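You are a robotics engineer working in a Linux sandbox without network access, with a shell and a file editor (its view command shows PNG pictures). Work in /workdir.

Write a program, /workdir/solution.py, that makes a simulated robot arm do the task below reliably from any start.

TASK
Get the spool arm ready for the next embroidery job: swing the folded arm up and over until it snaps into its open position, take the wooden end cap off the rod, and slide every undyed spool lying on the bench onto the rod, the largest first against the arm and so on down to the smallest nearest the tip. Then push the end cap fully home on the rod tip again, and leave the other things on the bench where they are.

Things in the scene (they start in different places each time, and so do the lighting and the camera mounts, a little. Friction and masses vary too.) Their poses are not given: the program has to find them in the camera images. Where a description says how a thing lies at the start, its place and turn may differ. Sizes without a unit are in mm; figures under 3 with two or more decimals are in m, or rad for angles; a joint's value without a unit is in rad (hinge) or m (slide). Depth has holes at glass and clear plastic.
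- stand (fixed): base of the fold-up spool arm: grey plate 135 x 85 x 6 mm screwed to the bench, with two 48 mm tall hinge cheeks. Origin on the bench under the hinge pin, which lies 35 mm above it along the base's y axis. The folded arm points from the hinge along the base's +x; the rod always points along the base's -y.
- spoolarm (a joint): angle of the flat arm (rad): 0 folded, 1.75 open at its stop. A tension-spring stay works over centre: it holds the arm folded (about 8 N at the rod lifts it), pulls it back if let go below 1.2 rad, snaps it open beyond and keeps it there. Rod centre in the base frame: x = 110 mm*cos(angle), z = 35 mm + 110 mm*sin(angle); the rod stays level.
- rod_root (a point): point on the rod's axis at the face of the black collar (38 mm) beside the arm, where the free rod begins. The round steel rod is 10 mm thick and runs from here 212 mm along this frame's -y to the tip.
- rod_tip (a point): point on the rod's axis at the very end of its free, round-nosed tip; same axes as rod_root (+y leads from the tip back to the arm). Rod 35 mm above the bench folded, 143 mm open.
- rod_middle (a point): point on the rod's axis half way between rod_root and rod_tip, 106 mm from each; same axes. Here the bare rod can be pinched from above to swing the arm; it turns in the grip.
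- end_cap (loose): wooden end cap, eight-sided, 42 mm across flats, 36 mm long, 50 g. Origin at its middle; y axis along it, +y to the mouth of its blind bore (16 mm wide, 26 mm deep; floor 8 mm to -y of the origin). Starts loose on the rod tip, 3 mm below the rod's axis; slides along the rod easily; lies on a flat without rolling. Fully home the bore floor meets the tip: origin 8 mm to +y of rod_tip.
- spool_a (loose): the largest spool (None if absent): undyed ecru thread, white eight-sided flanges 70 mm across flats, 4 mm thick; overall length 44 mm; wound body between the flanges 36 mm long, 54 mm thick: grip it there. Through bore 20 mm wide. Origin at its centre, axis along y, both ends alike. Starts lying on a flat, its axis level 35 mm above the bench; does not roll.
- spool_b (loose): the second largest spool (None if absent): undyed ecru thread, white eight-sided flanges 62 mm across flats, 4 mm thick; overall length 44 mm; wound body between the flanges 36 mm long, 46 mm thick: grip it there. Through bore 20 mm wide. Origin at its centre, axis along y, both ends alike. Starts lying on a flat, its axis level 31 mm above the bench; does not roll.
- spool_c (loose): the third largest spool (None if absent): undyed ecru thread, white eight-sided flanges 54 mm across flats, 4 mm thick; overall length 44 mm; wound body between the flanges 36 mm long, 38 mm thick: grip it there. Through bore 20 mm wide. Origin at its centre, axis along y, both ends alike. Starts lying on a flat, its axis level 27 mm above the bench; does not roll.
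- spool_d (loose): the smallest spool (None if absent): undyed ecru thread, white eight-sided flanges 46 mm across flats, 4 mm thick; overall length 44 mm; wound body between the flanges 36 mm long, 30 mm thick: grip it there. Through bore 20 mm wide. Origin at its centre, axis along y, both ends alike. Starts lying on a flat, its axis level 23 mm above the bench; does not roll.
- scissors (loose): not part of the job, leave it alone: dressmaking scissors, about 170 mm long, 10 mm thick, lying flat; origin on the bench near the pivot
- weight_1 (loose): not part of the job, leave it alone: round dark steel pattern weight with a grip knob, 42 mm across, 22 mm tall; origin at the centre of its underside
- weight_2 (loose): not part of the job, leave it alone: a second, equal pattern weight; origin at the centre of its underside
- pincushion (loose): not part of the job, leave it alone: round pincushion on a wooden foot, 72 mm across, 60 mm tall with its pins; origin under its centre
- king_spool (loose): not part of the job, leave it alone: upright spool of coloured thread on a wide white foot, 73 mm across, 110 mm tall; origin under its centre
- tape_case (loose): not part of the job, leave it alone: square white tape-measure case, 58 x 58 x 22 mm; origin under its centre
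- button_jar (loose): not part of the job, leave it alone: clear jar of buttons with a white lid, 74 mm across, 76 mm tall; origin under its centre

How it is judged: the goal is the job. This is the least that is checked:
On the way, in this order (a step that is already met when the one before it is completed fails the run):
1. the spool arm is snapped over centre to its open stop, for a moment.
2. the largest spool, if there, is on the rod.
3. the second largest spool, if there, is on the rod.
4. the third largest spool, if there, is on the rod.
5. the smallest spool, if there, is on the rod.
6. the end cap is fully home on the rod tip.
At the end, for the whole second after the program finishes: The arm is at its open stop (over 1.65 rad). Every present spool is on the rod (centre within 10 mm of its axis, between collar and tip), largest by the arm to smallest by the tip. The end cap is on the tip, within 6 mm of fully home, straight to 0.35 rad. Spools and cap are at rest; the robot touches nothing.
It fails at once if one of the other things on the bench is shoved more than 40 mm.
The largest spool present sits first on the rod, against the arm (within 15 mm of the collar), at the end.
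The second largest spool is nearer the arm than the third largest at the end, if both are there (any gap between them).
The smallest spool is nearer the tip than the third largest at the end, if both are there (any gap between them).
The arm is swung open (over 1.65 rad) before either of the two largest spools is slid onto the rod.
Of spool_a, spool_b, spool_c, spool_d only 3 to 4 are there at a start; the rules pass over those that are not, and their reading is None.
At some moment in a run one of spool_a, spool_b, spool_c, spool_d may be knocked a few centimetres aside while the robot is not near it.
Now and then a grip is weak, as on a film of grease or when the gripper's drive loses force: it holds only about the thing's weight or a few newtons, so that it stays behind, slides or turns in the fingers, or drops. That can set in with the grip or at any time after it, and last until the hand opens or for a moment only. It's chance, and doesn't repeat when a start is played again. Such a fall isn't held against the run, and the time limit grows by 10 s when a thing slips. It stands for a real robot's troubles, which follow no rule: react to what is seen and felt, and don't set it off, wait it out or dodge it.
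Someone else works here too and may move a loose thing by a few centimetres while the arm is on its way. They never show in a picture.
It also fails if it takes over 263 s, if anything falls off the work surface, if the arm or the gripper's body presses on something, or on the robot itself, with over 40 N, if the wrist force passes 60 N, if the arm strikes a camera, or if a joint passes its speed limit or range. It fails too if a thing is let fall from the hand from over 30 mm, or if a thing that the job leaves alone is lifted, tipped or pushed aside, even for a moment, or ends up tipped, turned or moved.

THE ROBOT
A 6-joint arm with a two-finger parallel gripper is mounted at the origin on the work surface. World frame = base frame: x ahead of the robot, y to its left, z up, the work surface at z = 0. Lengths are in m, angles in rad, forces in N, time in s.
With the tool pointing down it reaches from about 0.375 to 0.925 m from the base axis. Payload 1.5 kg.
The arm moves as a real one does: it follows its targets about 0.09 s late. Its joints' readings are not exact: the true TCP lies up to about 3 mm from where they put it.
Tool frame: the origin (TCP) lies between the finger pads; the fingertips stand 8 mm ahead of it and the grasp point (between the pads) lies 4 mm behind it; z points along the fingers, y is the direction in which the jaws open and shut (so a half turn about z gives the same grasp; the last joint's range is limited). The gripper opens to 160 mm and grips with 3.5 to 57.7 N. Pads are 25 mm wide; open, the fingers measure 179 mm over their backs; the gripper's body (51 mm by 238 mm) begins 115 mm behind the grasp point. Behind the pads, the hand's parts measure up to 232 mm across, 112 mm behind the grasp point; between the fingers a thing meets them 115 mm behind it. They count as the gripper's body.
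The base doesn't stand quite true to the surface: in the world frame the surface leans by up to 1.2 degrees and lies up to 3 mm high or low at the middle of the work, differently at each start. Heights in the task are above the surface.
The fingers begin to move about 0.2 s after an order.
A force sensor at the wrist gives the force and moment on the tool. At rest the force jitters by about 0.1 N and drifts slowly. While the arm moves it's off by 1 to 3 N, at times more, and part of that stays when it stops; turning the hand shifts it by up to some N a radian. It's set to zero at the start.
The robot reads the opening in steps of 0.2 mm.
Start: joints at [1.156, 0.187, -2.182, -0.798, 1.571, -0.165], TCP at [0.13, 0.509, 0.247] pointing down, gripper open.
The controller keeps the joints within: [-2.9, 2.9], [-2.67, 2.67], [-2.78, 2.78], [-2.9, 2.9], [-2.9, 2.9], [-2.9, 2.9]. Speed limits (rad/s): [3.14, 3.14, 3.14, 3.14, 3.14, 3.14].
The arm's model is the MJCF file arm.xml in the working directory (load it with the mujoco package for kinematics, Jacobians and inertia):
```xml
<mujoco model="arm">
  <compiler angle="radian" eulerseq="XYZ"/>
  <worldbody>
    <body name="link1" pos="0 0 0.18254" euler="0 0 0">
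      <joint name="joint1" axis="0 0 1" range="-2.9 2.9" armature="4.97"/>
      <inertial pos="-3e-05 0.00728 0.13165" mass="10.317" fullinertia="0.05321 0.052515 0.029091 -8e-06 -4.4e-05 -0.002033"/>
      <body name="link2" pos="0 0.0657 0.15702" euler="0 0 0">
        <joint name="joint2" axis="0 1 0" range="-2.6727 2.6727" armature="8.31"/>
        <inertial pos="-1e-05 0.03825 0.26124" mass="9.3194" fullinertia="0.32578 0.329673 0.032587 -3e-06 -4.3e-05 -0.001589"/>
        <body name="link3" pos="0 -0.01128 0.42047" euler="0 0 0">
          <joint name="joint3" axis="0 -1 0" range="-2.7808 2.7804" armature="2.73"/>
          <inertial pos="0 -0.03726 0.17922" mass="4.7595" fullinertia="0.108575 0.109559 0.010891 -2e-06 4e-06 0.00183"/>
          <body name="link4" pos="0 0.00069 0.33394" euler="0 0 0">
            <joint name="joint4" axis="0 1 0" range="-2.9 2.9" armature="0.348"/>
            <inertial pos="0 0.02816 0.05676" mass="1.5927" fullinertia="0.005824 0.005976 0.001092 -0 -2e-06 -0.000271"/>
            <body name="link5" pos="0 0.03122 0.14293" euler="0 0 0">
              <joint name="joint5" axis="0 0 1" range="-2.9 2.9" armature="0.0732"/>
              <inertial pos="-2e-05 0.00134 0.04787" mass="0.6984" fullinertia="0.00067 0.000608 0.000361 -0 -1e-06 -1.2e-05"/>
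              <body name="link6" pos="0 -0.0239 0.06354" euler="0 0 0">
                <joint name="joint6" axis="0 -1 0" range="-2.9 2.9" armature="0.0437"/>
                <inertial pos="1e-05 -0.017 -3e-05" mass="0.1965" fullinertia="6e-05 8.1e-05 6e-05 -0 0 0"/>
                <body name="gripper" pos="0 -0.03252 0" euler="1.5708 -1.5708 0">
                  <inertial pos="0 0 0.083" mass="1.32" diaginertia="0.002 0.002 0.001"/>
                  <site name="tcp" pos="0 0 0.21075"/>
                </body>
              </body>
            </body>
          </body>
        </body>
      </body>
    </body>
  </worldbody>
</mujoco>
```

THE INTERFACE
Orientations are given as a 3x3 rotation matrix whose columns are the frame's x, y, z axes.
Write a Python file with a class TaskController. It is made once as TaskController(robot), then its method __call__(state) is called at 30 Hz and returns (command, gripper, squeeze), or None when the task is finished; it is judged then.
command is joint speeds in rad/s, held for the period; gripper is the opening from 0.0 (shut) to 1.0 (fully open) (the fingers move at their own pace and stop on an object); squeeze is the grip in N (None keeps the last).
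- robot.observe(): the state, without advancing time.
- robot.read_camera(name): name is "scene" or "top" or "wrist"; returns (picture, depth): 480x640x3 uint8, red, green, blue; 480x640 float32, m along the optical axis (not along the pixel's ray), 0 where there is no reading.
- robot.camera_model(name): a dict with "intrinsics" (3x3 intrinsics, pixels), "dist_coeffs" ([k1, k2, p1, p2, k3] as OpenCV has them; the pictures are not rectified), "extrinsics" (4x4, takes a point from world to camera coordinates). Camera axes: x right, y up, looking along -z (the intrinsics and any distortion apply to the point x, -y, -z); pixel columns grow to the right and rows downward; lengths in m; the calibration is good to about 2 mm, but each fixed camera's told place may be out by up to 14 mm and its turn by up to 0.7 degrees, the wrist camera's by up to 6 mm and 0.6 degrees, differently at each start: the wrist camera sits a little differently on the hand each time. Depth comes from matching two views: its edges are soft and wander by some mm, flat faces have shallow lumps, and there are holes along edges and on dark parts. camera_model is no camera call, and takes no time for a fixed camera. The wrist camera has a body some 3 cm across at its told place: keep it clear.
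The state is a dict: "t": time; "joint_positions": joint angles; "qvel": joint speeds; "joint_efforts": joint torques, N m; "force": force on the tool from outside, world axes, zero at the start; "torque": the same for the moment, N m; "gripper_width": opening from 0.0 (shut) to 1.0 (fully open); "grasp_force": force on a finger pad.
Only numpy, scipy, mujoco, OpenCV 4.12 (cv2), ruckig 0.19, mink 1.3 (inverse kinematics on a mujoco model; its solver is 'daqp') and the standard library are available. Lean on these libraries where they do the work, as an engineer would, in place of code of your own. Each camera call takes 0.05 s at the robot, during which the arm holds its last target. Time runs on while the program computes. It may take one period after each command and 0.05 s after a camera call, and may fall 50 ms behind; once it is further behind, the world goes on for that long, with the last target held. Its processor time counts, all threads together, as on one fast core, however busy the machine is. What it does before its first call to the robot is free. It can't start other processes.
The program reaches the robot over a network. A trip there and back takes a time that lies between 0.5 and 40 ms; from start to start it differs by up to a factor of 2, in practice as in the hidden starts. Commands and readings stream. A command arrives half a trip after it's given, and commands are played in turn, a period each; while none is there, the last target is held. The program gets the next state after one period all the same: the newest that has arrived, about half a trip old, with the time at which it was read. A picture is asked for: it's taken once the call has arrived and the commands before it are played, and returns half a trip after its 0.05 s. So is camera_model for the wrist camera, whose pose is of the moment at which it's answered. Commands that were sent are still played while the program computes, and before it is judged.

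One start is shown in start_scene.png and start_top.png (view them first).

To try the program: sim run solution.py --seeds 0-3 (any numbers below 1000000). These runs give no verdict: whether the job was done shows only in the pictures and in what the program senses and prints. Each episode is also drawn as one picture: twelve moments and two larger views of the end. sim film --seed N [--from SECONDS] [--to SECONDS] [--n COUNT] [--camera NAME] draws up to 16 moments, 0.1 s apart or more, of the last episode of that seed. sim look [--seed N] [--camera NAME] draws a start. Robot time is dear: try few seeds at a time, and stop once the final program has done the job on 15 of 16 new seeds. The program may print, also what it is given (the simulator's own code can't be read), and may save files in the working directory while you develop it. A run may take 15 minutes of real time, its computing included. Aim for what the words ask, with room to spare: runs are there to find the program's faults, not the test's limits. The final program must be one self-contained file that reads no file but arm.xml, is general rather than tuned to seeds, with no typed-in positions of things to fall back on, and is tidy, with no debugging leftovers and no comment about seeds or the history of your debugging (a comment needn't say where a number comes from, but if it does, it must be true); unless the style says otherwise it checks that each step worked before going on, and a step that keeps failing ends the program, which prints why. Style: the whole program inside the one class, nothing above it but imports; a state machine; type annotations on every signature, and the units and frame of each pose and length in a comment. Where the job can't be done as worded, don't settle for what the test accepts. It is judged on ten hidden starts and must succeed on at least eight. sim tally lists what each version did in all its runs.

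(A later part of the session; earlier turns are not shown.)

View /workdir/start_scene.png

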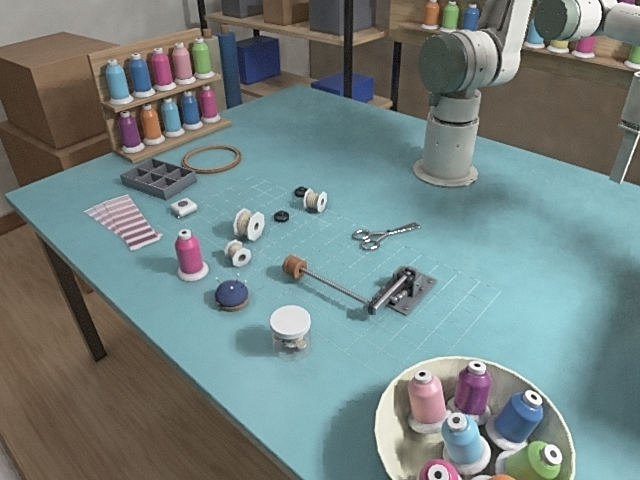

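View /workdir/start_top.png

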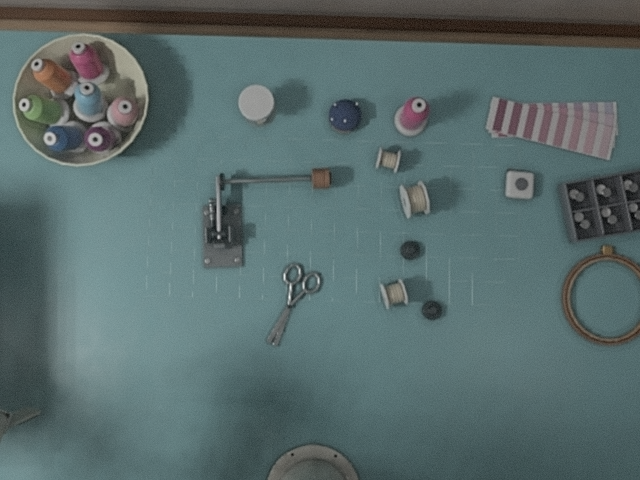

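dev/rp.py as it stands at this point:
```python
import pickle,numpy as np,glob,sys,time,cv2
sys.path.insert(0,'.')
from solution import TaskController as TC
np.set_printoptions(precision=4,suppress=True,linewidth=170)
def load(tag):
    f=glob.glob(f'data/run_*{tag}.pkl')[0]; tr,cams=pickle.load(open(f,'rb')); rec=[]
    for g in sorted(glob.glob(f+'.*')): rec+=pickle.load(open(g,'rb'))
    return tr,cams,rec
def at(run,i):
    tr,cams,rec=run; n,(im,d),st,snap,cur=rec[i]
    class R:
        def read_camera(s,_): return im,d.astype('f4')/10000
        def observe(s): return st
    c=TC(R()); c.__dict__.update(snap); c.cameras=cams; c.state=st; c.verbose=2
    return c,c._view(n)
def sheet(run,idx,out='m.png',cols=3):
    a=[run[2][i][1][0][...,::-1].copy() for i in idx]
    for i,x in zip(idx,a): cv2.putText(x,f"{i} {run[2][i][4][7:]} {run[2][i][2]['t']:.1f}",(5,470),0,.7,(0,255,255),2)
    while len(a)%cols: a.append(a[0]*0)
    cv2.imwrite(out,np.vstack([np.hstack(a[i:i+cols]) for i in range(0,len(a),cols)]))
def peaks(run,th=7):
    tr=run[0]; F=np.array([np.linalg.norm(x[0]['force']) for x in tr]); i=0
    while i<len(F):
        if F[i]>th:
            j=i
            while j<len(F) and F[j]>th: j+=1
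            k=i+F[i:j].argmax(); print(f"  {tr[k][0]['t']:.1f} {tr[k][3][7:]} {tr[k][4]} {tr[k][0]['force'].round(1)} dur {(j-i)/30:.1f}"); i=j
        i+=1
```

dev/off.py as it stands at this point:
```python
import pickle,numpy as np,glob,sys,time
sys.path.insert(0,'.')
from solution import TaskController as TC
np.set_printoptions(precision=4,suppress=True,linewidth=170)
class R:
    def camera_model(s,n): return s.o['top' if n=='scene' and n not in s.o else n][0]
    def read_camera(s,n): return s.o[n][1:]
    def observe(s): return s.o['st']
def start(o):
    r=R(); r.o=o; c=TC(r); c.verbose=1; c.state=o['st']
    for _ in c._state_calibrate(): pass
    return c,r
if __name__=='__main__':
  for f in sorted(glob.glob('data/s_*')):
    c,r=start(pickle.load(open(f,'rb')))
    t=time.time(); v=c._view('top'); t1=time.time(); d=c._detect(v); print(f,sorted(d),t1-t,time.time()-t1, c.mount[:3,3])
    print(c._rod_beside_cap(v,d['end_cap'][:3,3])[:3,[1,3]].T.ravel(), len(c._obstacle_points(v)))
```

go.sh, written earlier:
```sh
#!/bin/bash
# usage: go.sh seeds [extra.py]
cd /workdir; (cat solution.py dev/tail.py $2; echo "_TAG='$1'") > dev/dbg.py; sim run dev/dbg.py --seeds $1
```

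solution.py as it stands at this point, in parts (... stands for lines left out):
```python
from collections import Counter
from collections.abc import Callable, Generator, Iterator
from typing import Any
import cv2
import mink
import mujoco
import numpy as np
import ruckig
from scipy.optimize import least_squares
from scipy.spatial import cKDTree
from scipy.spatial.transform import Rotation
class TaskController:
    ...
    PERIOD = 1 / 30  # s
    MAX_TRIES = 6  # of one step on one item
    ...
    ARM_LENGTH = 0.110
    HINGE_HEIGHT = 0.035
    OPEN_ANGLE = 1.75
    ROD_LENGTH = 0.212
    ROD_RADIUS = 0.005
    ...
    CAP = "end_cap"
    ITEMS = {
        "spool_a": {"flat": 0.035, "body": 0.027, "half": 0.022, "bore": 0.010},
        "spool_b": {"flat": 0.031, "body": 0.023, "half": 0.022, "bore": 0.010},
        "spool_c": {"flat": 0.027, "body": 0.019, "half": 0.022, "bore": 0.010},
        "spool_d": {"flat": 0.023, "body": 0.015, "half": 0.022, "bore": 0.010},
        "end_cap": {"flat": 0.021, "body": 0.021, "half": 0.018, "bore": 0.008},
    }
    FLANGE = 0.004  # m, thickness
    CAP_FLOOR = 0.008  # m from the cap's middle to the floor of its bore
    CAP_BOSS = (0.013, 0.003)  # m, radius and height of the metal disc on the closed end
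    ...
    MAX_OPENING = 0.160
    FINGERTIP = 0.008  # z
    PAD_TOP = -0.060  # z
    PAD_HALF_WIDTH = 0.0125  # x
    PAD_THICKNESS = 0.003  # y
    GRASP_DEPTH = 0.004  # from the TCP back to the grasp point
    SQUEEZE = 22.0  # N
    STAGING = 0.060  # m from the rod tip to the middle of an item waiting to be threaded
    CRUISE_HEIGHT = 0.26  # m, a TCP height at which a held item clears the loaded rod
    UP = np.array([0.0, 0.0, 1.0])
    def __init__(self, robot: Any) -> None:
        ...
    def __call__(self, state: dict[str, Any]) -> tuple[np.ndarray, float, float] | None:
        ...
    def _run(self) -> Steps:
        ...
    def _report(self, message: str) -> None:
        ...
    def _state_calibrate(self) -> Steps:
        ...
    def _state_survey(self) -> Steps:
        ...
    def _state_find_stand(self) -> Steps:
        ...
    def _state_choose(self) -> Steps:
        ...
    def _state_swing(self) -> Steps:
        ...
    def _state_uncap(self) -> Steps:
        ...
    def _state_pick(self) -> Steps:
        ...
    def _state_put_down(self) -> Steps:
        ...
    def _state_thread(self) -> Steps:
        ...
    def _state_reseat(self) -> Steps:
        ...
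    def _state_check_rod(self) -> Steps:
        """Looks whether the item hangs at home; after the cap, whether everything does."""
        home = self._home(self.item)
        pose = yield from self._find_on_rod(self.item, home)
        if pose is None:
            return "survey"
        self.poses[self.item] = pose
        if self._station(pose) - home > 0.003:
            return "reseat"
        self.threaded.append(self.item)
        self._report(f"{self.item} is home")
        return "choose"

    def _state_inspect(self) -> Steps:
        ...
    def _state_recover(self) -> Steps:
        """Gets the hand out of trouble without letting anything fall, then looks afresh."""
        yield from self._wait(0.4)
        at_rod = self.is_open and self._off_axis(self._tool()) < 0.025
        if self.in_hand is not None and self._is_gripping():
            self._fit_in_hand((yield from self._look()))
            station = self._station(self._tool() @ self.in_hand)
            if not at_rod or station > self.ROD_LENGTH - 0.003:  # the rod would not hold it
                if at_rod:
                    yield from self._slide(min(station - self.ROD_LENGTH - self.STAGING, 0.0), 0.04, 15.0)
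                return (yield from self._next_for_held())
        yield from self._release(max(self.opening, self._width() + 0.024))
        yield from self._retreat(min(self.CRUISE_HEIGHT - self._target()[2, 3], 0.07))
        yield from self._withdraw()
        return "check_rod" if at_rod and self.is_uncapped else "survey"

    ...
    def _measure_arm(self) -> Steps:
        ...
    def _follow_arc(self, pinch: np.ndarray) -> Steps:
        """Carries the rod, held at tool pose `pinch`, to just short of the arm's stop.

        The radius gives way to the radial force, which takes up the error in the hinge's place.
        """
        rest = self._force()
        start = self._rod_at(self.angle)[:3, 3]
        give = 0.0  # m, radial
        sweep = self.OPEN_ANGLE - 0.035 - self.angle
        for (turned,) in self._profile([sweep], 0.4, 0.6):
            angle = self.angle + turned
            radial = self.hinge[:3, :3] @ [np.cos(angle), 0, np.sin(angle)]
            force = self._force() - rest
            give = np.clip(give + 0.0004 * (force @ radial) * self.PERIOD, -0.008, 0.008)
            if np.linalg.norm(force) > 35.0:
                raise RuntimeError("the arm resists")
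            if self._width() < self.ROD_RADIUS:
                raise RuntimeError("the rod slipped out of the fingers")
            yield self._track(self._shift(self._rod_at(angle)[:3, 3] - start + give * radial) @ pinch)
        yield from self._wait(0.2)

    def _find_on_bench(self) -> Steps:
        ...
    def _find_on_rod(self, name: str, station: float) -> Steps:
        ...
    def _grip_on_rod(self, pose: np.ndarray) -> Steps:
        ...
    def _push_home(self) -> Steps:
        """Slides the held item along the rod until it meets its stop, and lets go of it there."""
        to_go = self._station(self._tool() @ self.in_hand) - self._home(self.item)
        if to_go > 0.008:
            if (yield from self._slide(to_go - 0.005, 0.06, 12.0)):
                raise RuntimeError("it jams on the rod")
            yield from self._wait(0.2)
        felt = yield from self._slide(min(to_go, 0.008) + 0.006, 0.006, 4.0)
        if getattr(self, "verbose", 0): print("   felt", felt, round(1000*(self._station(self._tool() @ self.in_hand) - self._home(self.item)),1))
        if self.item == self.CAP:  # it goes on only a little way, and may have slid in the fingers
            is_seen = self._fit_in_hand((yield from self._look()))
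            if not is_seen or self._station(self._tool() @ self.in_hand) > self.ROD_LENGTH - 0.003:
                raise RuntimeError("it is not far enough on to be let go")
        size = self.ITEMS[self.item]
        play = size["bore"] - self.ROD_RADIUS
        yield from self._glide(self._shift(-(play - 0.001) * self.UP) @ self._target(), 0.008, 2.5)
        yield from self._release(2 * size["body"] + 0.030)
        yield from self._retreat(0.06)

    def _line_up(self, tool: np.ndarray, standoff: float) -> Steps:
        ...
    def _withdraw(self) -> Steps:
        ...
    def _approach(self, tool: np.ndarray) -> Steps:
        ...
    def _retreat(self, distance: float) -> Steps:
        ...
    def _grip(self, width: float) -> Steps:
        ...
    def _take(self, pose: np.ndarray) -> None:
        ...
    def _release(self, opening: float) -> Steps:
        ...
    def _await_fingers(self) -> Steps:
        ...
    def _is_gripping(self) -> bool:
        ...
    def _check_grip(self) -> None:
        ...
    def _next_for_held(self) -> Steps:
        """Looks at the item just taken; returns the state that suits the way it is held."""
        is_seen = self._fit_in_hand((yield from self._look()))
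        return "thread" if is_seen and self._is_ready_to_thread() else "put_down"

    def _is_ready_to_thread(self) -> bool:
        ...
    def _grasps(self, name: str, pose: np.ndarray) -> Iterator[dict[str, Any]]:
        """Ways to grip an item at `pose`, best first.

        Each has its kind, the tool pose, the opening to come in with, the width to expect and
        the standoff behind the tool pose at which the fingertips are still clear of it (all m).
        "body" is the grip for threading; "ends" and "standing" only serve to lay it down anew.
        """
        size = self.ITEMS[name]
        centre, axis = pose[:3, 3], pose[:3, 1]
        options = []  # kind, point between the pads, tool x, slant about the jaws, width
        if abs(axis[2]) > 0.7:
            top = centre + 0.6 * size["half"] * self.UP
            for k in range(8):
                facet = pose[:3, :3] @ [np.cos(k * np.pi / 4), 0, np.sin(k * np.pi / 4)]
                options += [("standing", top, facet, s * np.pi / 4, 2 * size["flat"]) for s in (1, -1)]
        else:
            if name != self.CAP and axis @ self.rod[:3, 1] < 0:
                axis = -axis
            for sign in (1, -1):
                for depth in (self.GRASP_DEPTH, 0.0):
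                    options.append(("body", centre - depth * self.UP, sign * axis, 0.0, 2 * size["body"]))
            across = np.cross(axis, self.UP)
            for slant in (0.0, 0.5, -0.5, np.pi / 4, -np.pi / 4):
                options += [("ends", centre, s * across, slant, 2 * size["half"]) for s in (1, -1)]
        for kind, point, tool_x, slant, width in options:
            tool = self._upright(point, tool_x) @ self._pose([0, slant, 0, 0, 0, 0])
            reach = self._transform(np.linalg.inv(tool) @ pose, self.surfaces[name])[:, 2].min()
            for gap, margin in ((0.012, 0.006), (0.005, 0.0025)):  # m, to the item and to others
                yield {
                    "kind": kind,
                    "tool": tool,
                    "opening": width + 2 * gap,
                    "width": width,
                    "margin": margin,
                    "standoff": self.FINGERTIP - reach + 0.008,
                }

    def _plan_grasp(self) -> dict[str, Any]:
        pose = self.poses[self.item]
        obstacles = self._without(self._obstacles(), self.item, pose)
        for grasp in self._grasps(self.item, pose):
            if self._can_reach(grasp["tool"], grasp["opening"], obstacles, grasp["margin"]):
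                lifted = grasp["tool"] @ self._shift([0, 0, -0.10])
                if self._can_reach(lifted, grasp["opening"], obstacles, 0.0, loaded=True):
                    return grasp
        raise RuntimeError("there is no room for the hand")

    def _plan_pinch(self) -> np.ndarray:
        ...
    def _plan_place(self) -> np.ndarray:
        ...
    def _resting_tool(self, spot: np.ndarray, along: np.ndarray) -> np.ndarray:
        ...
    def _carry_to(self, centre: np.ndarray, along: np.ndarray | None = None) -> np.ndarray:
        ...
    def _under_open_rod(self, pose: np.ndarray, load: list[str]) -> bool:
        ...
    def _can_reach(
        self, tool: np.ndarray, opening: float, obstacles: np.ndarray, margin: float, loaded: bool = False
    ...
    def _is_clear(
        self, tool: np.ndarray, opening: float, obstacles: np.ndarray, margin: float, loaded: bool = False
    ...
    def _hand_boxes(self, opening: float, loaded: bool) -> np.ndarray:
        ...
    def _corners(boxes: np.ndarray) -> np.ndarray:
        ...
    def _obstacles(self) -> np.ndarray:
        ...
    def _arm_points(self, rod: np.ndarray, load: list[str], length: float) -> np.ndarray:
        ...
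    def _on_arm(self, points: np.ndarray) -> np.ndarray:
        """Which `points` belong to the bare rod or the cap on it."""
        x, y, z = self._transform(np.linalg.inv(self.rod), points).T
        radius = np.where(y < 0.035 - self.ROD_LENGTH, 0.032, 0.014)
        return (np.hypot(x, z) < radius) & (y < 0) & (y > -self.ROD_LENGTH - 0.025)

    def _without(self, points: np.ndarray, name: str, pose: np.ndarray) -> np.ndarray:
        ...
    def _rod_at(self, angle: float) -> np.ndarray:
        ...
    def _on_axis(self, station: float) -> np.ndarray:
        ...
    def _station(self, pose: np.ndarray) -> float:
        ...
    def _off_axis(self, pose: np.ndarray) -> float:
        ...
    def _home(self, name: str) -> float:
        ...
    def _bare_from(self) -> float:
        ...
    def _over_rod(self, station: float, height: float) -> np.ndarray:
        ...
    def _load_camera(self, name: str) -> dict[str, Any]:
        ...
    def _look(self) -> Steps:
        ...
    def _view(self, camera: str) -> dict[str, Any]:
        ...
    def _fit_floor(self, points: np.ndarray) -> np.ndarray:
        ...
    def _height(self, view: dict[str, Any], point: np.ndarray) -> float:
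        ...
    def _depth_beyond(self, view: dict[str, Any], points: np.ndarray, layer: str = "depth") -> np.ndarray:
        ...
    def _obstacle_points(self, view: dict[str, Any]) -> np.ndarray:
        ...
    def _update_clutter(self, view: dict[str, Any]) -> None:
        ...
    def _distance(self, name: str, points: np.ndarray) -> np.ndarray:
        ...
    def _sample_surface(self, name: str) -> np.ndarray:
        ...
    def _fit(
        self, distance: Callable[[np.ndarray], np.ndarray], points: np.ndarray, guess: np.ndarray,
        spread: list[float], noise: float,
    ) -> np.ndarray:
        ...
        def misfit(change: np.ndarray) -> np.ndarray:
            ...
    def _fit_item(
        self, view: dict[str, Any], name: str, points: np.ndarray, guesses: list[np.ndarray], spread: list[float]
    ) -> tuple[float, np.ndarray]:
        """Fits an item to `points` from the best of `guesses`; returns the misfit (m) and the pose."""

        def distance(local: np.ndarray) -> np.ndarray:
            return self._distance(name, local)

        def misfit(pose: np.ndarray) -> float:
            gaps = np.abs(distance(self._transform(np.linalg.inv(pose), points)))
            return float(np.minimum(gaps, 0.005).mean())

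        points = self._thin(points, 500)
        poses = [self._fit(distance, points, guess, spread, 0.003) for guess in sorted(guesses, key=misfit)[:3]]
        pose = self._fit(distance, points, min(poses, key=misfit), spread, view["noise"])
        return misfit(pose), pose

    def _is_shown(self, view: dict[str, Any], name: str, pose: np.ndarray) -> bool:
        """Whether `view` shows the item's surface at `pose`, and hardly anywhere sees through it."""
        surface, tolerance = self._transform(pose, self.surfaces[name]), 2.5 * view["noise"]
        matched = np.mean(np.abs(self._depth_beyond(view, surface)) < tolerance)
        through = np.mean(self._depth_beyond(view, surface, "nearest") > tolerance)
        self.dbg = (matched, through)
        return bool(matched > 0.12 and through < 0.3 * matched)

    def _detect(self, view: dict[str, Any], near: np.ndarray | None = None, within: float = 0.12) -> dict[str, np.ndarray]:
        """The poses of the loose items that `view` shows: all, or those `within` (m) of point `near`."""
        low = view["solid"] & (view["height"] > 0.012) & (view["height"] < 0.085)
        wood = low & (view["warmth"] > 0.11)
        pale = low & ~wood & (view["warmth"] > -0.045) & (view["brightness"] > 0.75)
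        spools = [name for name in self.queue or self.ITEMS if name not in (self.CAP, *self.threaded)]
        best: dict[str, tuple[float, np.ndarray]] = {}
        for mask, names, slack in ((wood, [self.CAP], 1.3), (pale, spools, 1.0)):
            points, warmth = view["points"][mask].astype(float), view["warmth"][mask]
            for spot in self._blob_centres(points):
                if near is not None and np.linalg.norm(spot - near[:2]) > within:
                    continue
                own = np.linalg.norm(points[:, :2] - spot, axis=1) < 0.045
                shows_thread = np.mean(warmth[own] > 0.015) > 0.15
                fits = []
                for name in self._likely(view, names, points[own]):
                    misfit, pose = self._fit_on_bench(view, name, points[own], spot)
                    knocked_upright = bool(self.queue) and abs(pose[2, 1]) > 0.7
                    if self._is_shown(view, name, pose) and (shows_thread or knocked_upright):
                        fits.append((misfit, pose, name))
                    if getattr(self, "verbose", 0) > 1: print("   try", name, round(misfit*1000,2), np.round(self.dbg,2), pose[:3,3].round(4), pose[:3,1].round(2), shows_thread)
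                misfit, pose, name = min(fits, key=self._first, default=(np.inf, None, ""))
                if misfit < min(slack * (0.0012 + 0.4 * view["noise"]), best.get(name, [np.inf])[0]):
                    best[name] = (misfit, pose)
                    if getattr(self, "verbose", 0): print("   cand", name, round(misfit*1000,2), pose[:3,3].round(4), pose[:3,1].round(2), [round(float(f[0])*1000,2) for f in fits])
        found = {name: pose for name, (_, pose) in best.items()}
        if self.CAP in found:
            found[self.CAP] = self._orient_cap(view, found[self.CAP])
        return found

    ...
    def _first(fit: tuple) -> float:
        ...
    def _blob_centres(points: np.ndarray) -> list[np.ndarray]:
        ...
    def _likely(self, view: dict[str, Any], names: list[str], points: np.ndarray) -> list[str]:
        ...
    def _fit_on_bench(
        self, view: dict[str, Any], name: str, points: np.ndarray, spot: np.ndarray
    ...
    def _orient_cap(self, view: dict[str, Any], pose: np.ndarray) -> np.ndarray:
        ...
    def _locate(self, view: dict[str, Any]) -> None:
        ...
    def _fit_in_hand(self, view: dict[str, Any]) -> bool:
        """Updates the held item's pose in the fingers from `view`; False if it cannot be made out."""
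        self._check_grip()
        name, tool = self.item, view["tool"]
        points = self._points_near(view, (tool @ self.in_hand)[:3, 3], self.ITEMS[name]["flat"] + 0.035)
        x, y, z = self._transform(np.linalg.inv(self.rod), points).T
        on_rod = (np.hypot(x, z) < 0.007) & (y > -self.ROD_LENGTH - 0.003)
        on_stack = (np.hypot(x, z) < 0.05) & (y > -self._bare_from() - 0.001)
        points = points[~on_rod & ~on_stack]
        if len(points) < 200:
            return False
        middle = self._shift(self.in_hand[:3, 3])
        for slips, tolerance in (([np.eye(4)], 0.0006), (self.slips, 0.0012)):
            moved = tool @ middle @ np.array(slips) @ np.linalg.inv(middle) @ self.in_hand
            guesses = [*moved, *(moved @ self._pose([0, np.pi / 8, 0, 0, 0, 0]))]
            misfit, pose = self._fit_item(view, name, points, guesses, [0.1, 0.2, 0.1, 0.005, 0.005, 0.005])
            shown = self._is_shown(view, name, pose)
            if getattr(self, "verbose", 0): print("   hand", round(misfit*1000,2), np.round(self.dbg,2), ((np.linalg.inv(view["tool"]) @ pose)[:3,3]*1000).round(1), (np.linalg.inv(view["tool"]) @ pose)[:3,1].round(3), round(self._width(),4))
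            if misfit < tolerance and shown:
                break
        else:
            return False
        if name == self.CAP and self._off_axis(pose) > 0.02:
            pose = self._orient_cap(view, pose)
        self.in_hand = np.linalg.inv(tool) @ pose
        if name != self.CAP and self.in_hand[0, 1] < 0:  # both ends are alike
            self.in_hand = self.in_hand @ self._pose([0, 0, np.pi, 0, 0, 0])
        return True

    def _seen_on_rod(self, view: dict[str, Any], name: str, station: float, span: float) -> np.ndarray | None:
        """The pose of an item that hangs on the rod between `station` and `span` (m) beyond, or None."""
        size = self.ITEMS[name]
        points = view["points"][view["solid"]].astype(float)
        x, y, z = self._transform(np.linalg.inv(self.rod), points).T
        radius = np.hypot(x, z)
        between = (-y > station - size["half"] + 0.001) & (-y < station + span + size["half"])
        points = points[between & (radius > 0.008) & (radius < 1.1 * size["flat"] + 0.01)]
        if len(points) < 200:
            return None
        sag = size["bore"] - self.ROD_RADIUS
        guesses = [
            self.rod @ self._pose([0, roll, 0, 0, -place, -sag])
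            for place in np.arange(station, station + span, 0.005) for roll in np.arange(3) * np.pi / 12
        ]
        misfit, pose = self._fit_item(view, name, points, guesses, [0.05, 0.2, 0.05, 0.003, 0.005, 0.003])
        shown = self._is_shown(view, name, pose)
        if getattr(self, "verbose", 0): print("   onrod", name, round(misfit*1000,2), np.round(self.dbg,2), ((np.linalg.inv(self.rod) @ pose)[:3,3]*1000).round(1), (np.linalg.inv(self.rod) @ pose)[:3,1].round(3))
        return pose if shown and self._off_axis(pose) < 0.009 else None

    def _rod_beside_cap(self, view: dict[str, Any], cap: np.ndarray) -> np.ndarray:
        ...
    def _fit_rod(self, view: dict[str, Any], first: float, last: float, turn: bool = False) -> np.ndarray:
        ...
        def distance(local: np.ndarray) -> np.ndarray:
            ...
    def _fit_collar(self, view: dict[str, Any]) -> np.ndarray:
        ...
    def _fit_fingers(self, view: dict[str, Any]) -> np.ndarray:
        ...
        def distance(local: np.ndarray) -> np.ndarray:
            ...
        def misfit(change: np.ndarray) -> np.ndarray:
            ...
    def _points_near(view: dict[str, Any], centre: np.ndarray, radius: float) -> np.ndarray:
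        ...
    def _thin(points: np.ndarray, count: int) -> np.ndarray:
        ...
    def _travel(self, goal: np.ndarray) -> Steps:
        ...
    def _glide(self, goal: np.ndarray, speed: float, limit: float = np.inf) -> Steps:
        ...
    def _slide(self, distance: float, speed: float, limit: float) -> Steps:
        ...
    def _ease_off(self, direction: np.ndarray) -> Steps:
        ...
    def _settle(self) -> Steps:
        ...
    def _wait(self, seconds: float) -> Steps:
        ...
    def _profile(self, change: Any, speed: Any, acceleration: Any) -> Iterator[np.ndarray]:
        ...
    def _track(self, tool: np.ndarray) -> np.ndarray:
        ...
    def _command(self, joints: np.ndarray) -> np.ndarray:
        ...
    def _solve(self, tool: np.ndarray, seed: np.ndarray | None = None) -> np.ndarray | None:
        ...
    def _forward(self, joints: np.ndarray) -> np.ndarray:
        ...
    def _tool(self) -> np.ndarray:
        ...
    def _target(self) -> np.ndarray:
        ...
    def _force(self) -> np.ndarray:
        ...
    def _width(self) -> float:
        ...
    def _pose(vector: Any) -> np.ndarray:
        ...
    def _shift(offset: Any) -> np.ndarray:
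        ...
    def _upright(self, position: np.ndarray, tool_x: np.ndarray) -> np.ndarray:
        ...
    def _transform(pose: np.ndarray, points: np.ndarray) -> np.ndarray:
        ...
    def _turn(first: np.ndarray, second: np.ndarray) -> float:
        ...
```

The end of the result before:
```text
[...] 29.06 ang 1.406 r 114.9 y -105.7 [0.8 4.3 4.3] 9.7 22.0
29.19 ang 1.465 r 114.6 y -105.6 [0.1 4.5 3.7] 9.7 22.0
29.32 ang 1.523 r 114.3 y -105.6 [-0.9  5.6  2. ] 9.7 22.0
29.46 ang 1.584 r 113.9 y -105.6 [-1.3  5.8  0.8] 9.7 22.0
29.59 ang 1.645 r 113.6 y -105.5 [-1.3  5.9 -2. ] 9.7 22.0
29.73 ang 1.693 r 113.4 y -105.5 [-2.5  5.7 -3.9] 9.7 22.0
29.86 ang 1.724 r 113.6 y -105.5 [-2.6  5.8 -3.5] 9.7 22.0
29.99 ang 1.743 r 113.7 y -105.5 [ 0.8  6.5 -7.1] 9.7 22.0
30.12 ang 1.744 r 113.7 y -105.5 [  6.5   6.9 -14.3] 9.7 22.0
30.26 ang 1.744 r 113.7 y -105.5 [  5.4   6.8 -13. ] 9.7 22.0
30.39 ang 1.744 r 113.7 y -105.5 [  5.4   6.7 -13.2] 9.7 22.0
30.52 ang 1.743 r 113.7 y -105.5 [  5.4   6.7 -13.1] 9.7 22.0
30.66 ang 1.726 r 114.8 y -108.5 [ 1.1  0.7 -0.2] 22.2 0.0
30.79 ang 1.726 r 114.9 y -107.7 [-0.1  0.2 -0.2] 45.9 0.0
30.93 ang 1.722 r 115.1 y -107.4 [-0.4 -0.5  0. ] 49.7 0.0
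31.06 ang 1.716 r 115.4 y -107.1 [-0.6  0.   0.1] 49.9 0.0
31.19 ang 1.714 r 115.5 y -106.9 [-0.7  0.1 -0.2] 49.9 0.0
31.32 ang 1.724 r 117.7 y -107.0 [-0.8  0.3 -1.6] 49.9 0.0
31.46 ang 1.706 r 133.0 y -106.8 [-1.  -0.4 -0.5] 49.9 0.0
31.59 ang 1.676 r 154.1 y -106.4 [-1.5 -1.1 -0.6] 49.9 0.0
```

```bash
cd /workdir; python - <<'E'
s=open('solution.py').read()
def rep(a,b,n=1):
    global s
    assert s.count(a)>=1,a
    s=s.replace(a,b)
def between(a,b,new):
    global s
    i=s.index(a); j=s.index(b,i); s=s[:i]+new+s[j:]
rep("self.OPEN_ANGLE - 0.035 - self.angle","self.OPEN_ANGLE - 0.06 - self.angle")
rep('''        is_seen = self._fit_in_hand((yield from self._look()))
        return "thread" if is_seen and self._is_ready_to_thread() else "put_down"''','''        self._fit_in_hand((yield from self._look()))
        return "thread" if self._is_ready_to_thread() else "put_down"''')
between('        for kind, point, tool_x, slant, width in options:','    def _plan_grasp','''        for margin in (0.006, 0.0025):  # m, to other things
            for kind, point, tool_x, slant, width in options:
                tool = self._upright(point, tool_x) @ self._pose([0, slant, 0, 0, 0, 0])
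                nearest = self._transform(np.linalg.inv(tool) @ pose, self.surfaces[name])[:, 2].min()
                for gap in (0.012, 0.005):  # m, between each pad and the item
                    yield {
                        "kind": kind,
                        "tool": tool,
                        "opening": width + 2 * gap,
                        "width": width,
                        "margin": margin,
                        "standoff": self.FINGERTIP - nearest + 0.008,
                    }

''')
between('        points = self._thin(points, 500)\n        poses =','    def _detect(','''        def score(pose: np.ndarray) -> float:
            return misfit(pose) + 0.004 * self._support(view, name, pose)[1]

        points = self._thin(points, 500)
        rough = [self._fit(distance, points, guess, spread, 0.003) for guess in sorted(guesses, key=misfit)[:2]]
        # A flange also fits with its wrong face on the points: try a flange's thickness either way.
        starts = [min(rough, key=misfit) @ self._shift([0, k * self.FLANGE, 0]) for k in (0, 1, -1)]
        pose = min((self._fit(distance, points, start, spread, view["noise"]) for start in starts), key=score)
        return misfit(pose), pose

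    def _support(self, view: dict[str, Any], name: str, pose: np.ndarray) -> tuple[float, float]:
        """The shares of an item's surface, at `pose`, that `view` shows and that it sees through."""
        surface, tolerance = self._transform(pose, self.surfaces[name]), 2.5 * view["noise"]
        shown = np.abs(self._depth_beyond(view, surface)) < tolerance
        through = self._depth_beyond(view, surface, "nearest") > tolerance
        self.dbg = (shown.mean(), through.mean())
        return float(shown.mean()), float(through.mean())

    def _is_shown(self, view: dict[str, Any], name: str, pose: np.ndarray) -> bool:
        shown, through = self._support(view, name, pose)
        return shown > 0.10 and through < 0.3 * shown

''')
rep('(view["warmth"] > -0.045) & (view["brightness"] > 0.75)','(view["warmth"] > -0.085) & (view["brightness"] > 0.7)')
rep('''        x, y, z = self._transform(np.linalg.inv(self.rod), points).T
        on_rod =''','''        aside = np.abs((points - tool[:3, 3]) @ tool[:3, 1]) > 1.1 * self.ITEMS[name]["flat"] + 0.002
        x, y, z = self._transform(np.linalg.inv(self.rod), points).T
        on_rod =''')
rep("points[~on_rod & ~on_stack]","points[~(aside | on_rod | on_stack)]")
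rep('''        between = (-y > station - size["half"] + 0.001) &''','''        ahead = 0.004 if name == self.CAP else -0.001  # m; a spool's face touches its neighbour's
        between = (-y > station - size["half"] - ahead) &''')
rep('''(-y < station + span + size["half"])''','''(-y < station + span + size["half"] + ahead)''')
rep("if self._station(pose) - home > 0.003:","if self._station(pose) - home > (0.002 if self.item == self.CAP else 0.003):")
open('solution.py','w').write(s)
E
python - <<'E'
import sys; sys.path.insert(0,'dev')
from rp import *
r=load('447335')
for i in (31,33,36,43,44):
    c,v=at(r,i); t=time.time(); print(i,c._detect(v,c.poses[c.item][:3,3],.075).keys(),time.time()-t)
c,v=at(r,34); print(c._fit_in_hand(v))
for i in (7+5,48,49):
    c,v=at(r,i); c._seen_on_rod(v,'end_cap',.204,.018 if i<49 else .002)
for n in c.queue: c._seen_on_rod(v,n,c._home(n),.002)
for i in (31,32,33):
    c,v=at(r,i); c._update_clutter(v); c.verbose=0; c._locate(v); g=c._plan_grasp(); print(g['kind'],g['opening'],g['margin'])
E
OMP_NUM_THREADS=1 python dev/off.py | grep pkl | cut -c30-130
cat > dev/inj1.py <<'E'
_B2=TaskController
class TaskController(_B2):
    """no pre-emptive move; stands the first spool and the cap on end; drops the second spool"""
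    done=None
    def _state_choose(s):
        if not s.is_open:
            yield np.zeros(6); return 'swing'
        return (yield from super()._state_choose())
    def _state_thread(s):
        s.done=s.done or set(); k=s.queue.index(s.item)
        if s.item not in s.done and (k==0 or s.item==s.CAP):
            s.done.add(s.item); p=s._plan_place(); yield from s._travel(s._shift([0,0,.07])@p)
            q=s._shift([0,0,.016])@p@s._pose([0,.9,0,0,0,0])
            yield from s._glide(s._shift([0,0,.05])@q,.03); yield from s._glide(q,.03,5); yield from s._release(.1); yield from s._retreat(.1); yield from s._withdraw()
            return 'survey'
        if s.item not in s.done and k==1:
            s.done.add(s.item); yield from s._travel(s._carry_to(s._on_axis(s.ROD_LENGTH+.06)))
            s.opening=.07; yield from s._wait(.6); s.opening=0.; yield from s._wait(.8)
        return (yield from super()._state_thread())
E
```

```text
   try spool_d 0.52 [0.41 0.  ] [ 0.7259 -0.0264  0.0238] [-0.23 -0.97  0.  ] True
   cand spool_d 0.52 [ 0.7259 -0.0264  0.0238] [-0.23 -0.97  0.  ] [0.52]
31 dict_keys(['spool_d']) 0.15013384819030762
   try spool_d 0.49 [0.39 0.  ] [ 0.726  -0.0266  0.024 ] [0.22 0.97 0.  ] True
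   cand spool_d 0.49 [ 0.726  -0.0266  0.024 ] [0.22 0.97 0.  ] [0.49]
33 dict_keys(['spool_d']) 0.11921501159667969
   try spool_d 0.45 [0.4 0. ] [0.6632 0.0269 0.0235] [-0.08 -1.    0.01] True
   cand spool_d 0.45 [0.6632 0.0269 0.0235] [-0.08 -1.    0.01] [0.45]
36 dict_keys(['spool_d']) 0.10102653503417969
   try end_cap 0.47 [0.39 0.  ] [ 0.6375 -0.0933  0.0221] [0.11 0.99 0.01] True
   cand end_cap 0.47 [ 0.6375 -0.0933  0.0221] [0.11 0.99 0.01] [0.47]
   orient [0.458, 0.484]
43 dict_keys(['end_cap']) 0.18858909606933594
   try end_cap 0.44 [0.41 0.  ] [ 0.6379 -0.0935  0.0217] [0.08 1.   0.01] True
   cand end_cap 0.44 [ 0.6379 -0.0935  0.0217] [0.08 1.   0.01] [0.44]
   orient [0.406, 0.488]
44 dict_keys(['end_cap']) 0.20218586921691895
   hand 0.39 [0.37 0.  ] [-0.4 -0.3 -4. ] [-1.    -0.004 -0.004] 0.0299
True
   onrod end_cap 0.41 [0.38 0.  ] [  -1.  -202.7   -2.7] [-0.002  1.     0.015]
   onrod end_cap 0.44 [0.32 0.  ] [   0.  -202.8   -3. ] [-0.005  1.     0.009]
   onrod end_cap 0.41 [0.34 0.  ] [  -0.1 -203.    -3.1] [-0.007  1.    -0.001]
   onrod spool_a 0.5 [0.23 0.  ] [ -0.1 -20.9  -4.8] [0.001 1.    0.006]
   onrod spool_b 0.52 [0.2 0. ] [ -0.2 -65.   -4.9] [0.011 1.    0.008]
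   onrod spool_c 0.52 [0.23 0.  ] [  -0.1 -109.4   -4.8] [ 0.002  1.    -0.001]
   onrod spool_d 0.45 [0.24 0.  ] [  -0.  -153.3   -4.9] [-0.009  1.     0.005]
   onrod end_cap 0.41 [0.34 0.  ] [  -0.1 -203.    -3.1] [-0.007  1.    -0.001]
ends 0.068 0.006
ends 0.068 0.006
ends 0.068 0.006
l ['end_cap', 'spool_a', 'spool_b', 'spool_c', 'spool_d'] 0.01198577880859375 4.165848970413208 [ 0.0
l ['end_cap', 'spool_a', 'spool_b', 'spool_c', 'spool_d'] 0.011200904846191406 4.5664355754852295 [ 0
l ['end_cap', 'spool_a', 'spool_b', 'spool_c', 'spool_d'] 0.01508188247680664 4.937313079833984 [ 0.0
l ['end_cap', 'spool_a', 'spool_b', 'spool_c'] 0.013997316360473633 5.193057060241699 [ 0.0788 -0.003
l ['end_cap', 'spool_a', 'spool_c', 'spool_d'] 0.01610422134399414 4.6632750034332275 [ 0.0799 -0.005
l ['end_cap', 'spool_a', 'spool_b', 'spool_c', 'spool_d'] 0.014606952667236328 4.264056921005249 [ 0.
l ['end_cap', 'spool_a', 'spool_b', 'spool_c', 'spool_d'] 0.014542818069458008 3.619590997695923 [ 0.
l ['end_cap', 'spool_a', 'spool_b', 'spool_c', 'spool_d'] 0.014378070831298828 4.3092896938323975 [ 0
l ['end_cap', 'spool_a', 'spool_b', 'spool_c', 'spool_d'] 0.015689373016357422 4.626814126968384 [ 0.
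l ['end_cap', 'spool_a', 'spool_b', 'spool_d'] 0.013150453567504883 3.8856468200683594 [ 0.0781 -0.00
l ['end_cap', 'spool_a', 'spool_b', 'spool_c', 'spool_d'] 0.012858152389526367 5.449788570404053 [ 0.
l ['end_cap', 'spool_a', 'spool_b', 'spool_c', 'spool_d'] 0.01300668716430664 3.791590690612793 [ 0.0
```

```bash
cd /workdir; python - <<'E'
s=open('solution.py').read()
def rep(a,b,n=1):
    global s
    assert s.count(a)>=1,a
    s=s.replace(a,b)
rep('''        rough = [self._fit(distance, points, guess, spread, 0.003) for guess in sorted(guesses, key=misfit)[:2]]
''','''        likely = sorted(guesses, key=misfit)[:2]
        rough = min((self._fit(distance, points, guess, spread, 0.003) for guess in likely), key=misfit)
        if misfit(rough) > 0.003:
            return misfit(rough), rough
''')
rep("[min(rough, key=misfit) @ self._shift","[rough @ self._shift")
rep('''                fits = []
''','''                if not (shows_thread or self.queue):  # only a spool stood on end by a fall shows none
                    continue
                fits = []
''')
rep('''                    knocked_upright = bool(self.queue) and abs(pose[2, 1]) > 0.7
                    if self._is_shown(view, name, pose) and (shows_thread or knocked_upright):''','''                    if self._is_shown(view, name, pose) and (shows_thread or abs(pose[2, 1]) > 0.7):''')
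open('solution.py','w').write(s)
E
rm data/run_4-6_117*; time dev/go.sh 5-6 dev/inj1.py > log2.txt; grep -v -e collar -e '] choose' -e ' rod \[' -e onrod log2.txt
```

```text
seed 5: ran (56.75 s, 1.91 s of it while the program computed)
  peaks (forces smoothed over 0.04 s; joint_speed as a share of its limit): {'wrist_N': 11.06, 'joint_speed': 0.59}; upsets: ['spool_d knocked at 54.2 s']
  printed:
    [0.0] calibrate end_cap pic#0
       fingers [ 0.25  0.26 -0.24] [-4.1 -1.2 -3.5] 0.6353467914322783
    [0.4] survey end_cap pic#2
       cand end_cap 1.81 [ 0.6213 -0.0256  0.0314] [-0.01 -1.    0.  ] [1.81]
       cand spool_a 1.6 [ 0.6002 -0.2247  0.035 ] [0.19 0.98 0.  ] [1.6, 3.27, 4.01]
       cand spool_b 1.5 [ 0.4535 -0.1374  0.031 ] [-0.39  0.92  0.  ] [1.5, 3.37, 4.07]
       cand spool_c 1.62 [0.4874 0.0057 0.027 ] [-0.07 -1.   -0.  ] [1.62, 2.82]
       cand spool_d 1.39 [0.7069 0.0113 0.023 ] [0.19 0.98 0.  ] [1.39]
       orient [1.876, 1.865]
    [0.8] find_stand end_cap pic#3
       cand end_cap 0.43 [ 0.6226 -0.0196  0.0318] [0.11 0.99 0.01] [0.43]
       cand spool_d 0.47 [0.7084 0.0114 0.0231] [-0.19 -0.98  0.01] [0.47]
       orient [0.631, 0.674]
    4.3 s: to go on the rod: spool_a, spool_b, spool_c, spool_d, end_cap
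    [4.6] swing end_cap pic#5
    16.1 s: arm open at 1.75 rad
    [16.1] uncap end_cap pic#7
       hand 0.34 [0.44 0.  ] [-0.4 -0.3 -3.6] [ 1.    -0.004 -0.005] 0.0442
    [23.7] put_down end_cap pic#9
       hand 0.37 [0.45 0.  ] [-0.4 -0.2 -3.5] [ 1.    -0.005 -0.   ] 0.0442
       orient [0.373, 0.501]
       cand end_cap 0.44 [ 0.6394 -0.0939  0.022 ] [0.09 1.   0.  ] [0.44]
       orient [0.419, 0.473]
    30.2 s: end_cap laid down
    [30.3] pick spool_a pic#11
       cand spool_a 0.49 [ 0.605  -0.2237  0.0371] [-0.2  -0.98 -0.  ] [0.49]
       cand spool_a 0.42 [ 0.6049 -0.2237  0.0367] [0.2  0.98 0.  ] [0.42]
       hand 0.36 [0.39 0.  ] [-0.2 -0.3 -4. ] [ 1.    -0.001  0.002] 0.0539
    [37.1] thread spool_a pic#14
    44.5 s: step thread for spool_a failed: the way leads out of reach
    [44.5] recover spool_a pic#14
    45.7 s: step recover for spool_a failed: the way leads out of reach
    [45.7] recover spool_a pic#14
    46.9 s: step recover for spool_a failed: the way leads out of reach
    [46.9] recover spool_a pic#14
    47.8 s: step recover for spool_a failed: the way leads out of reach
    [47.8] recover spool_a pic#14
    48.7 s: step recover for spool_a failed: the way leads out of reach
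    [48.7] recover spool_a pic#14
    49.5 s: step recover for spool_a failed: the way leads out of reach
    [49.5] recover spool_a pic#14
    50.4 s: step recover for spool_a failed: the way leads out of reach
    [50.4] recover spool_a pic#14
    51.3 s: step recover for spool_a failed: the way leads out of reach
    [51.3] recover spool_a pic#14
    52.1 s: step recover for spool_a failed: the way leads out of reach
    [52.1] recover spool_a pic#14
    53.0 s: step recover for spool_a failed: the way leads out of reach
    [53.0] recover spool_a pic#14
    53.8 s: step recover for spool_a failed: the way leads out of reach
    [53.8] recover spool_a pic#14
    54.6 s: step recover for spool_a failed: the way leads out of reach
    [54.6] recover spool_a pic#14
    55.5 s: step recover for spool_a failed: the way leads out of reach
    55.5 s: giving up on step recover for spool_a: the way leads out of reach
    saved data/run_5-6_306221.pkl
seed 6: ran (188.47 s, 13.47 s of it while the program computed)
  peaks (forces smoothed over 0.04 s; joint_speed as a share of its limit): {'wrist_N': 10.97, 'joint_speed': 0.57}; upsets: ['spool_a knocked at 19.1 s']
  printed:
    [0.0] calibrate end_cap pic#0
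       fingers [0.02 0.38 0.14] [-0.1 -1.6  3.6] 0.8594937477012405
    [0.4] survey end_cap pic#2
       cand end_cap 1.67 [ 0.5743 -0.0154  0.031 ] [-0.08 -1.   -0.  ] [1.67]
       cand spool_a 1.68 [ 0.4283 -0.3558  0.0349] [-0.03 -1.   -0.01] [1.68, 2.82, 3.97]
       cand spool_c 1.56 [ 0.5557 -0.3053  0.027 ] [0.25 0.97 0.  ] [1.56, 3.29]
       cand spool_d 1.35 [ 0.4838 -0.0295  0.023 ] [-0.34  0.94  0.  ] [1.35]
       orient [1.99, 1.965]
    [0.7] find_stand end_cap pic#3
       cand end_cap 0.4 [ 0.5778 -0.0182  0.0316] [ 0.06  1.   -0.  ] [0.4]
       cand spool_d 0.47 [ 0.4887 -0.0229  0.0229] [-0.39  0.92 -0.  ] [0.47]
       orient [0.598, 0.646]
    4.3 s: to go on the rod: spool_a, spool_c, spool_d, end_cap
    [4.7] swing end_cap pic#5
    16.3 s: arm open at 1.75 rad
    [16.3] uncap end_cap pic#7
       hand 0.38 [0.43 0.  ] [-0.1 -0.3 -3.4] [ 1.     0.001 -0.007] 0.0442
    [23.9] put_down end_cap pic#9
       hand 0.37 [0.42 0.  ] [-0.1 -0.1 -3.4] [ 1.    -0.005 -0.011] 0.0442
       orient [0.367, 0.537]
       cand end_cap 0.42 [ 0.594  -0.1127  0.0215] [ 0.06  1.   -0.  ] [0.42]
       orient [0.412, 0.499]
    30.6 s: end_cap laid down
    [30.7] pick spool_a pic#11
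       cand spool_a 0.47 [ 0.4436 -0.289   0.0366] [-0.02 -1.   -0.01] [0.47]
       cand spool_a 0.36 [ 0.4436 -0.2892  0.0357] [ 0.02  1.   -0.  ] [0.36]
       hand 0.4 [0.38 0.  ] [-0.  -0.4 -3.8] [ 1.    -0.004 -0.   ] 0.0539
    [37.8] thread spool_a pic#14
    [45.4] survey spool_a pic#14
       cand end_cap 2.02 [ 0.5877 -0.1153  0.0224] [-0.99 -0.16  0.  ] [2.02]
       cand spool_c 1.61 [ 0.5591 -0.3025  0.0269] [-0.25 -0.97 -0.  ] [1.61, 3.15]
       cand spool_a 1.94 [ 0.4423 -0.3152  0.0221] [-0. -0.  1.] [1.94, 2.28, 2.86]
       cand spool_d 1.52 [ 0.4873 -0.0261  0.023 ] [-0.39  0.92  0.  ] [1.52]
       cand spool_a 1.86 [ 0.4306 -0.311   0.0221] [-0.  0.  1.] [1.86, 2.23, 2.76]
       orient [1.873, 1.814]
    [50.0] pick spool_a pic#15
       cand spool_a 0.53 [ 0.431  -0.311   0.0233] [-0.   -0.01  1.  ] [0.53, 1.37, 2.39]
       cand spool_a 0.53 [ 0.4349 -0.3119  0.0233] [-0. -0.  1.] [0.53, 1.39, 2.39]
       cand spool_a 0.48 [ 0.4343 -0.313   0.0231] [-0.01 -0.    1.  ] [0.48, 1.4, 2.35]
       cand spool_a 0.47 [ 0.4345 -0.3124  0.023 ] [-0.01 -0.    1.  ] [0.47, 1.46, 2.42]
       hand 0.47 [0.29 0.  ] [-9.9  0.   8.9] [ 0.703 -0.008 -0.711] 0.0697
    [64.2] put_down spool_a pic#18
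       hand 0.47 [0.28 0.  ] [-9.7 -0.5  9.2] [ 0.701 -0.008 -0.713] 0.0697
    71.6 s: step put_down for spool_a failed: it is not where it was last seen
    [71.6] recover spool_a pic#20
    [74.6] survey spool_a pic#20
       cand end_cap 2.03 [ 0.5873 -0.1111  0.0221] [-0.98  0.22 -0.  ] [2.03]
       cand spool_a 1.72 [ 0.2784 -0.3256  0.0351] [0.05 1.   0.  ] [1.72, 4.22]
       cand spool_c 1.66 [ 0.5577 -0.3022  0.027 ] [ 0.24  0.97 -0.  ] [1.66, 3.27]
       cand spool_d 1.34 [ 0.4852 -0.0266  0.023 ] [-0.34  0.94 -0.  ] [1.34]
       cand spool_a 1.61 [ 0.279  -0.3258  0.0352] [ 0.03  1.   -0.  ] [1.61, 4.19]
       orient [1.864, 1.809]
    [79.3] pick spool_a pic#21
       cand spool_a 0.44 [ 0.2722 -0.3215  0.0355] [ 0.04  1.   -0.  ] [0.44]
       cand spool_a 0.35 [ 0.2721 -0.3218  0.0348] [ 0.04  1.   -0.  ] [0.35]
       hand 0.36 [0.39 0.  ] [-0.3 -0.3 -3.6] [ 1.    -0.004  0.002] 0.0539
    [88.6] thread spool_a pic#24
       hand 0.37 [0.39 0.  ] [-0.8 -0.2  1.3] [ 1.    -0.003 -0.007] 0.0539
       felt True -1.0
    [100.9] check_rod spool_a pic#25
    101.7 s: spool_a is home
    [101.8] pick spool_c pic#26
       cand spool_c 0.46 [ 0.5559 -0.3002  0.0289] [-0.26 -0.97 -0.  ] [0.46, 1.42]
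       cand spool_c 0.4 [ 0.5559 -0.3007  0.0283] [-0.25 -0.97  0.  ] [0.4, 1.3]
       hand 0.38 [0.35 0.  ] [ 0.  -0.2 -4. ] [-1.     0.001  0.002] 0.038
    [109.1] thread spool_c pic#29
    112.0 s: step thread for spool_c failed: it slipped out of the fingers
    [112.0] recover spool_c pic#30
    [113.9] check_rod spool_c pic#30
    [115.3] survey spool_c pic#31
       cand spool_d 1.38 [ 0.4954 -0.0198  0.0231] [-0.11  0.99 -0.  ] [1.38]
       cand spool_c 1.64 [ 0.4408 -0.0001  0.022 ] [-0. -0.  1.] [1.64, 1.76]
       cand spool_d 1.33 [ 0.5141 -0.0161  0.023 ] [-0.17  0.99  0.  ] [1.33]
    [118.4] pick spool_c pic#33
       cand spool_d 0.52 [ 0.4959 -0.0153  0.0234] [-0.16  0.99 -0.  ] [0.52]
       cand spool_d 0.56 [ 0.4958 -0.0156  0.0237] [-0.15  0.99 -0.  ] [0.56]
    123.7 s: step pick for spool_c failed: it is not where it was last seen
    [123.7] recover spool_c pic#36
    [125.5] survey spool_c pic#36
       cand spool_d 1.45 [ 0.496  -0.0178  0.023 ] [-0.16  0.99 -0.  ] [1.45]
       cand end_cap 1.38 [ 0.6073 -0.1095  0.021 ] [ 0.08  1.   -0.  ] [1.38]
       cand spool_d 1.58 [0.4435 0.0041 0.022 ] [-0. -0.  1.] [1.84, 1.58]
       cand spool_d 1.39 [ 0.5142 -0.0153  0.023 ] [-0.15  0.99  0.  ] [1.39]
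       orient [1.459, 1.594]
    [129.0] pick spool_c pic#38
       cand spool_d 0.51 [ 0.4958 -0.0151  0.0233] [-0.15  0.99  0.  ] [0.51]
       cand spool_c 0.58 [0.4276 0.0007 0.022 ] [ 0. -0.  1.] [0.58, 0.66]
       cand spool_d 0.73 [0.4336 0.0011 0.0212] [-0.01 -0.01  1.  ] [0.73]
    136.8 s: step pick for spool_c failed: it is not where it was last seen
    [136.8] recover spool_c pic#40
    [140.1] survey spool_c pic#40
       cand end_cap 1.98 [ 0.5989 -0.1128  0.022 ] [-0.99 -0.11 -0.  ] [1.98]
       cand spool_d 1.31 [ 0.4966 -0.019   0.023 ] [-0.14  0.99 -0.  ] [1.31]
       orient [2.047, 2.037]
       cand end_cap 1.17 [ 0.6084 -0.1099  0.021 ] [ 0.03  1.   -0.  ] [1.17]
       cand spool_c 1.61 [ 0.4406 -0.0003  0.022 ] [-0. -0.  1.] [1.61, 1.69]
       cand spool_d 1.31 [ 0.515  -0.0175  0.023 ] [-0.14  0.99  0.  ] [1.31]
       orient [1.262, 1.375]
    [143.7] pick spool_c pic#42
       cand spool_d 0.49 [ 0.4959 -0.0153  0.0234] [-0.15  0.99  0.  ] [0.49]
       cand spool_d 0.54 [ 0.4957 -0.0158  0.0237] [-0.15  0.99 -0.02] [0.54]
       cand spool_c 0.66 [0.4299 0.0021 0.0217] [ 0.   -0.01  1.  ] [0.66, 0.83]
       cand spool_d 1.0 [ 0.4336 -0.0007  0.0214] [-0.01 -0.01  1.  ] [1.0]
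    154.4 s: step pick for spool_c failed: it is not where it was last seen
    [154.4] recover spool_c pic#46
    [157.9] survey spool_c pic#46
       cand end_cap 1.5 [ 0.5956 -0.1071  0.0216] [-0.19 -0.98 -0.  ] [1.5]
       cand spool_d 1.35 [ 0.4959 -0.0186  0.023 ] [-0.16  0.99  0.  ] [1.35]
       orient [1.495, 1.409]
       cand spool_c 1.72 [0.4401 0.0001 0.0219] [ 0. -0.  1.] [1.72, 1.76]
       cand spool_d 1.23 [ 0.513  -0.0156  0.023 ] [-0.15  0.99  0.  ] [1.23]
    [161.6] pick spool_c pic#48
       cand spool_d 0.5 [ 0.4957 -0.0154  0.0233] [-0.15  0.99 -0.01] [0.5]
       cand spool_c 0.57 [0.428  0.001  0.0221] [-0.  0.  1.] [0.57, 0.64]
       cand spool_d 0.75 [0.4335 0.0011 0.0212] [-0.01 -0.    1.  ] [0.75]
    169.3 s: step pick for spool_c failed: it is not where it was last seen
    [169.3] recover spool_c pic#50
    [172.6] survey spool_c pic#50
       cand spool_d 1.41 [ 0.4946 -0.0181  0.023 ] [-0.12  0.99  0.  ] [1.41]
       cand end_cap 1.47 [ 0.6073 -0.1099  0.021 ] [ 0.1  1.  -0. ] [1.47]
       cand spool_c 1.71 [ 0.44   -0.0003  0.0219] [-0.  0.  1.] [1.71, 1.77]
       cand spool_d 1.34 [ 0.5125 -0.0162  0.023 ] [-0.16  0.99  0.  ] [1.34]
       orient [1.393, 1.503]
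    [176.0] pick spool_c pic#52
       cand spool_d 0.54 [ 0.4957 -0.0155  0.0234] [-0.15  0.99  0.  ] [0.54]
       cand spool_d 0.53 [ 0.4959 -0.0157  0.0238] [-0.16  0.99 -0.  ] [0.53]
    181.3 s: step pick for spool_c failed: it is not where it was last seen
    [181.3] recover spool_c pic#55
    [183.1] survey spool_c pic#55
       cand end_cap 1.64 [ 0.5943 -0.107   0.0214] [0.02 1.   0.  ] [1.64]
       cand spool_d 1.25 [ 0.4968 -0.019   0.023 ] [-0.15  0.99 -0.  ] [1.25]
       orient [1.505, 1.593]
       cand end_cap 1.65 [ 0.6087 -0.1129  0.021 ] [ 0.07 -1.    0.  ] [1.65]
       cand spool_d 1.72 [0.4448 0.003  0.022 ] [-0. -0.  1.] [1.86, 1.72]
       cand spool_d 1.29 [ 0.5138 -0.0155  0.023 ] [-0.17  0.99 -0.  ] [1.29]
       orient [1.63, 1.579]
    186.9 s: giving up on step pick for spool_c: it is not where it was last seen
    saved data/run_5-6_496243.pkl
seed 5 drawn, picture: /workdir/pics/film_21_5.png
seed 6 drawn, picture: /workdir/pics/film_21_6.png
2 run

real	6m42.539s
user	0m0.045s
sys	0m0.009s
```

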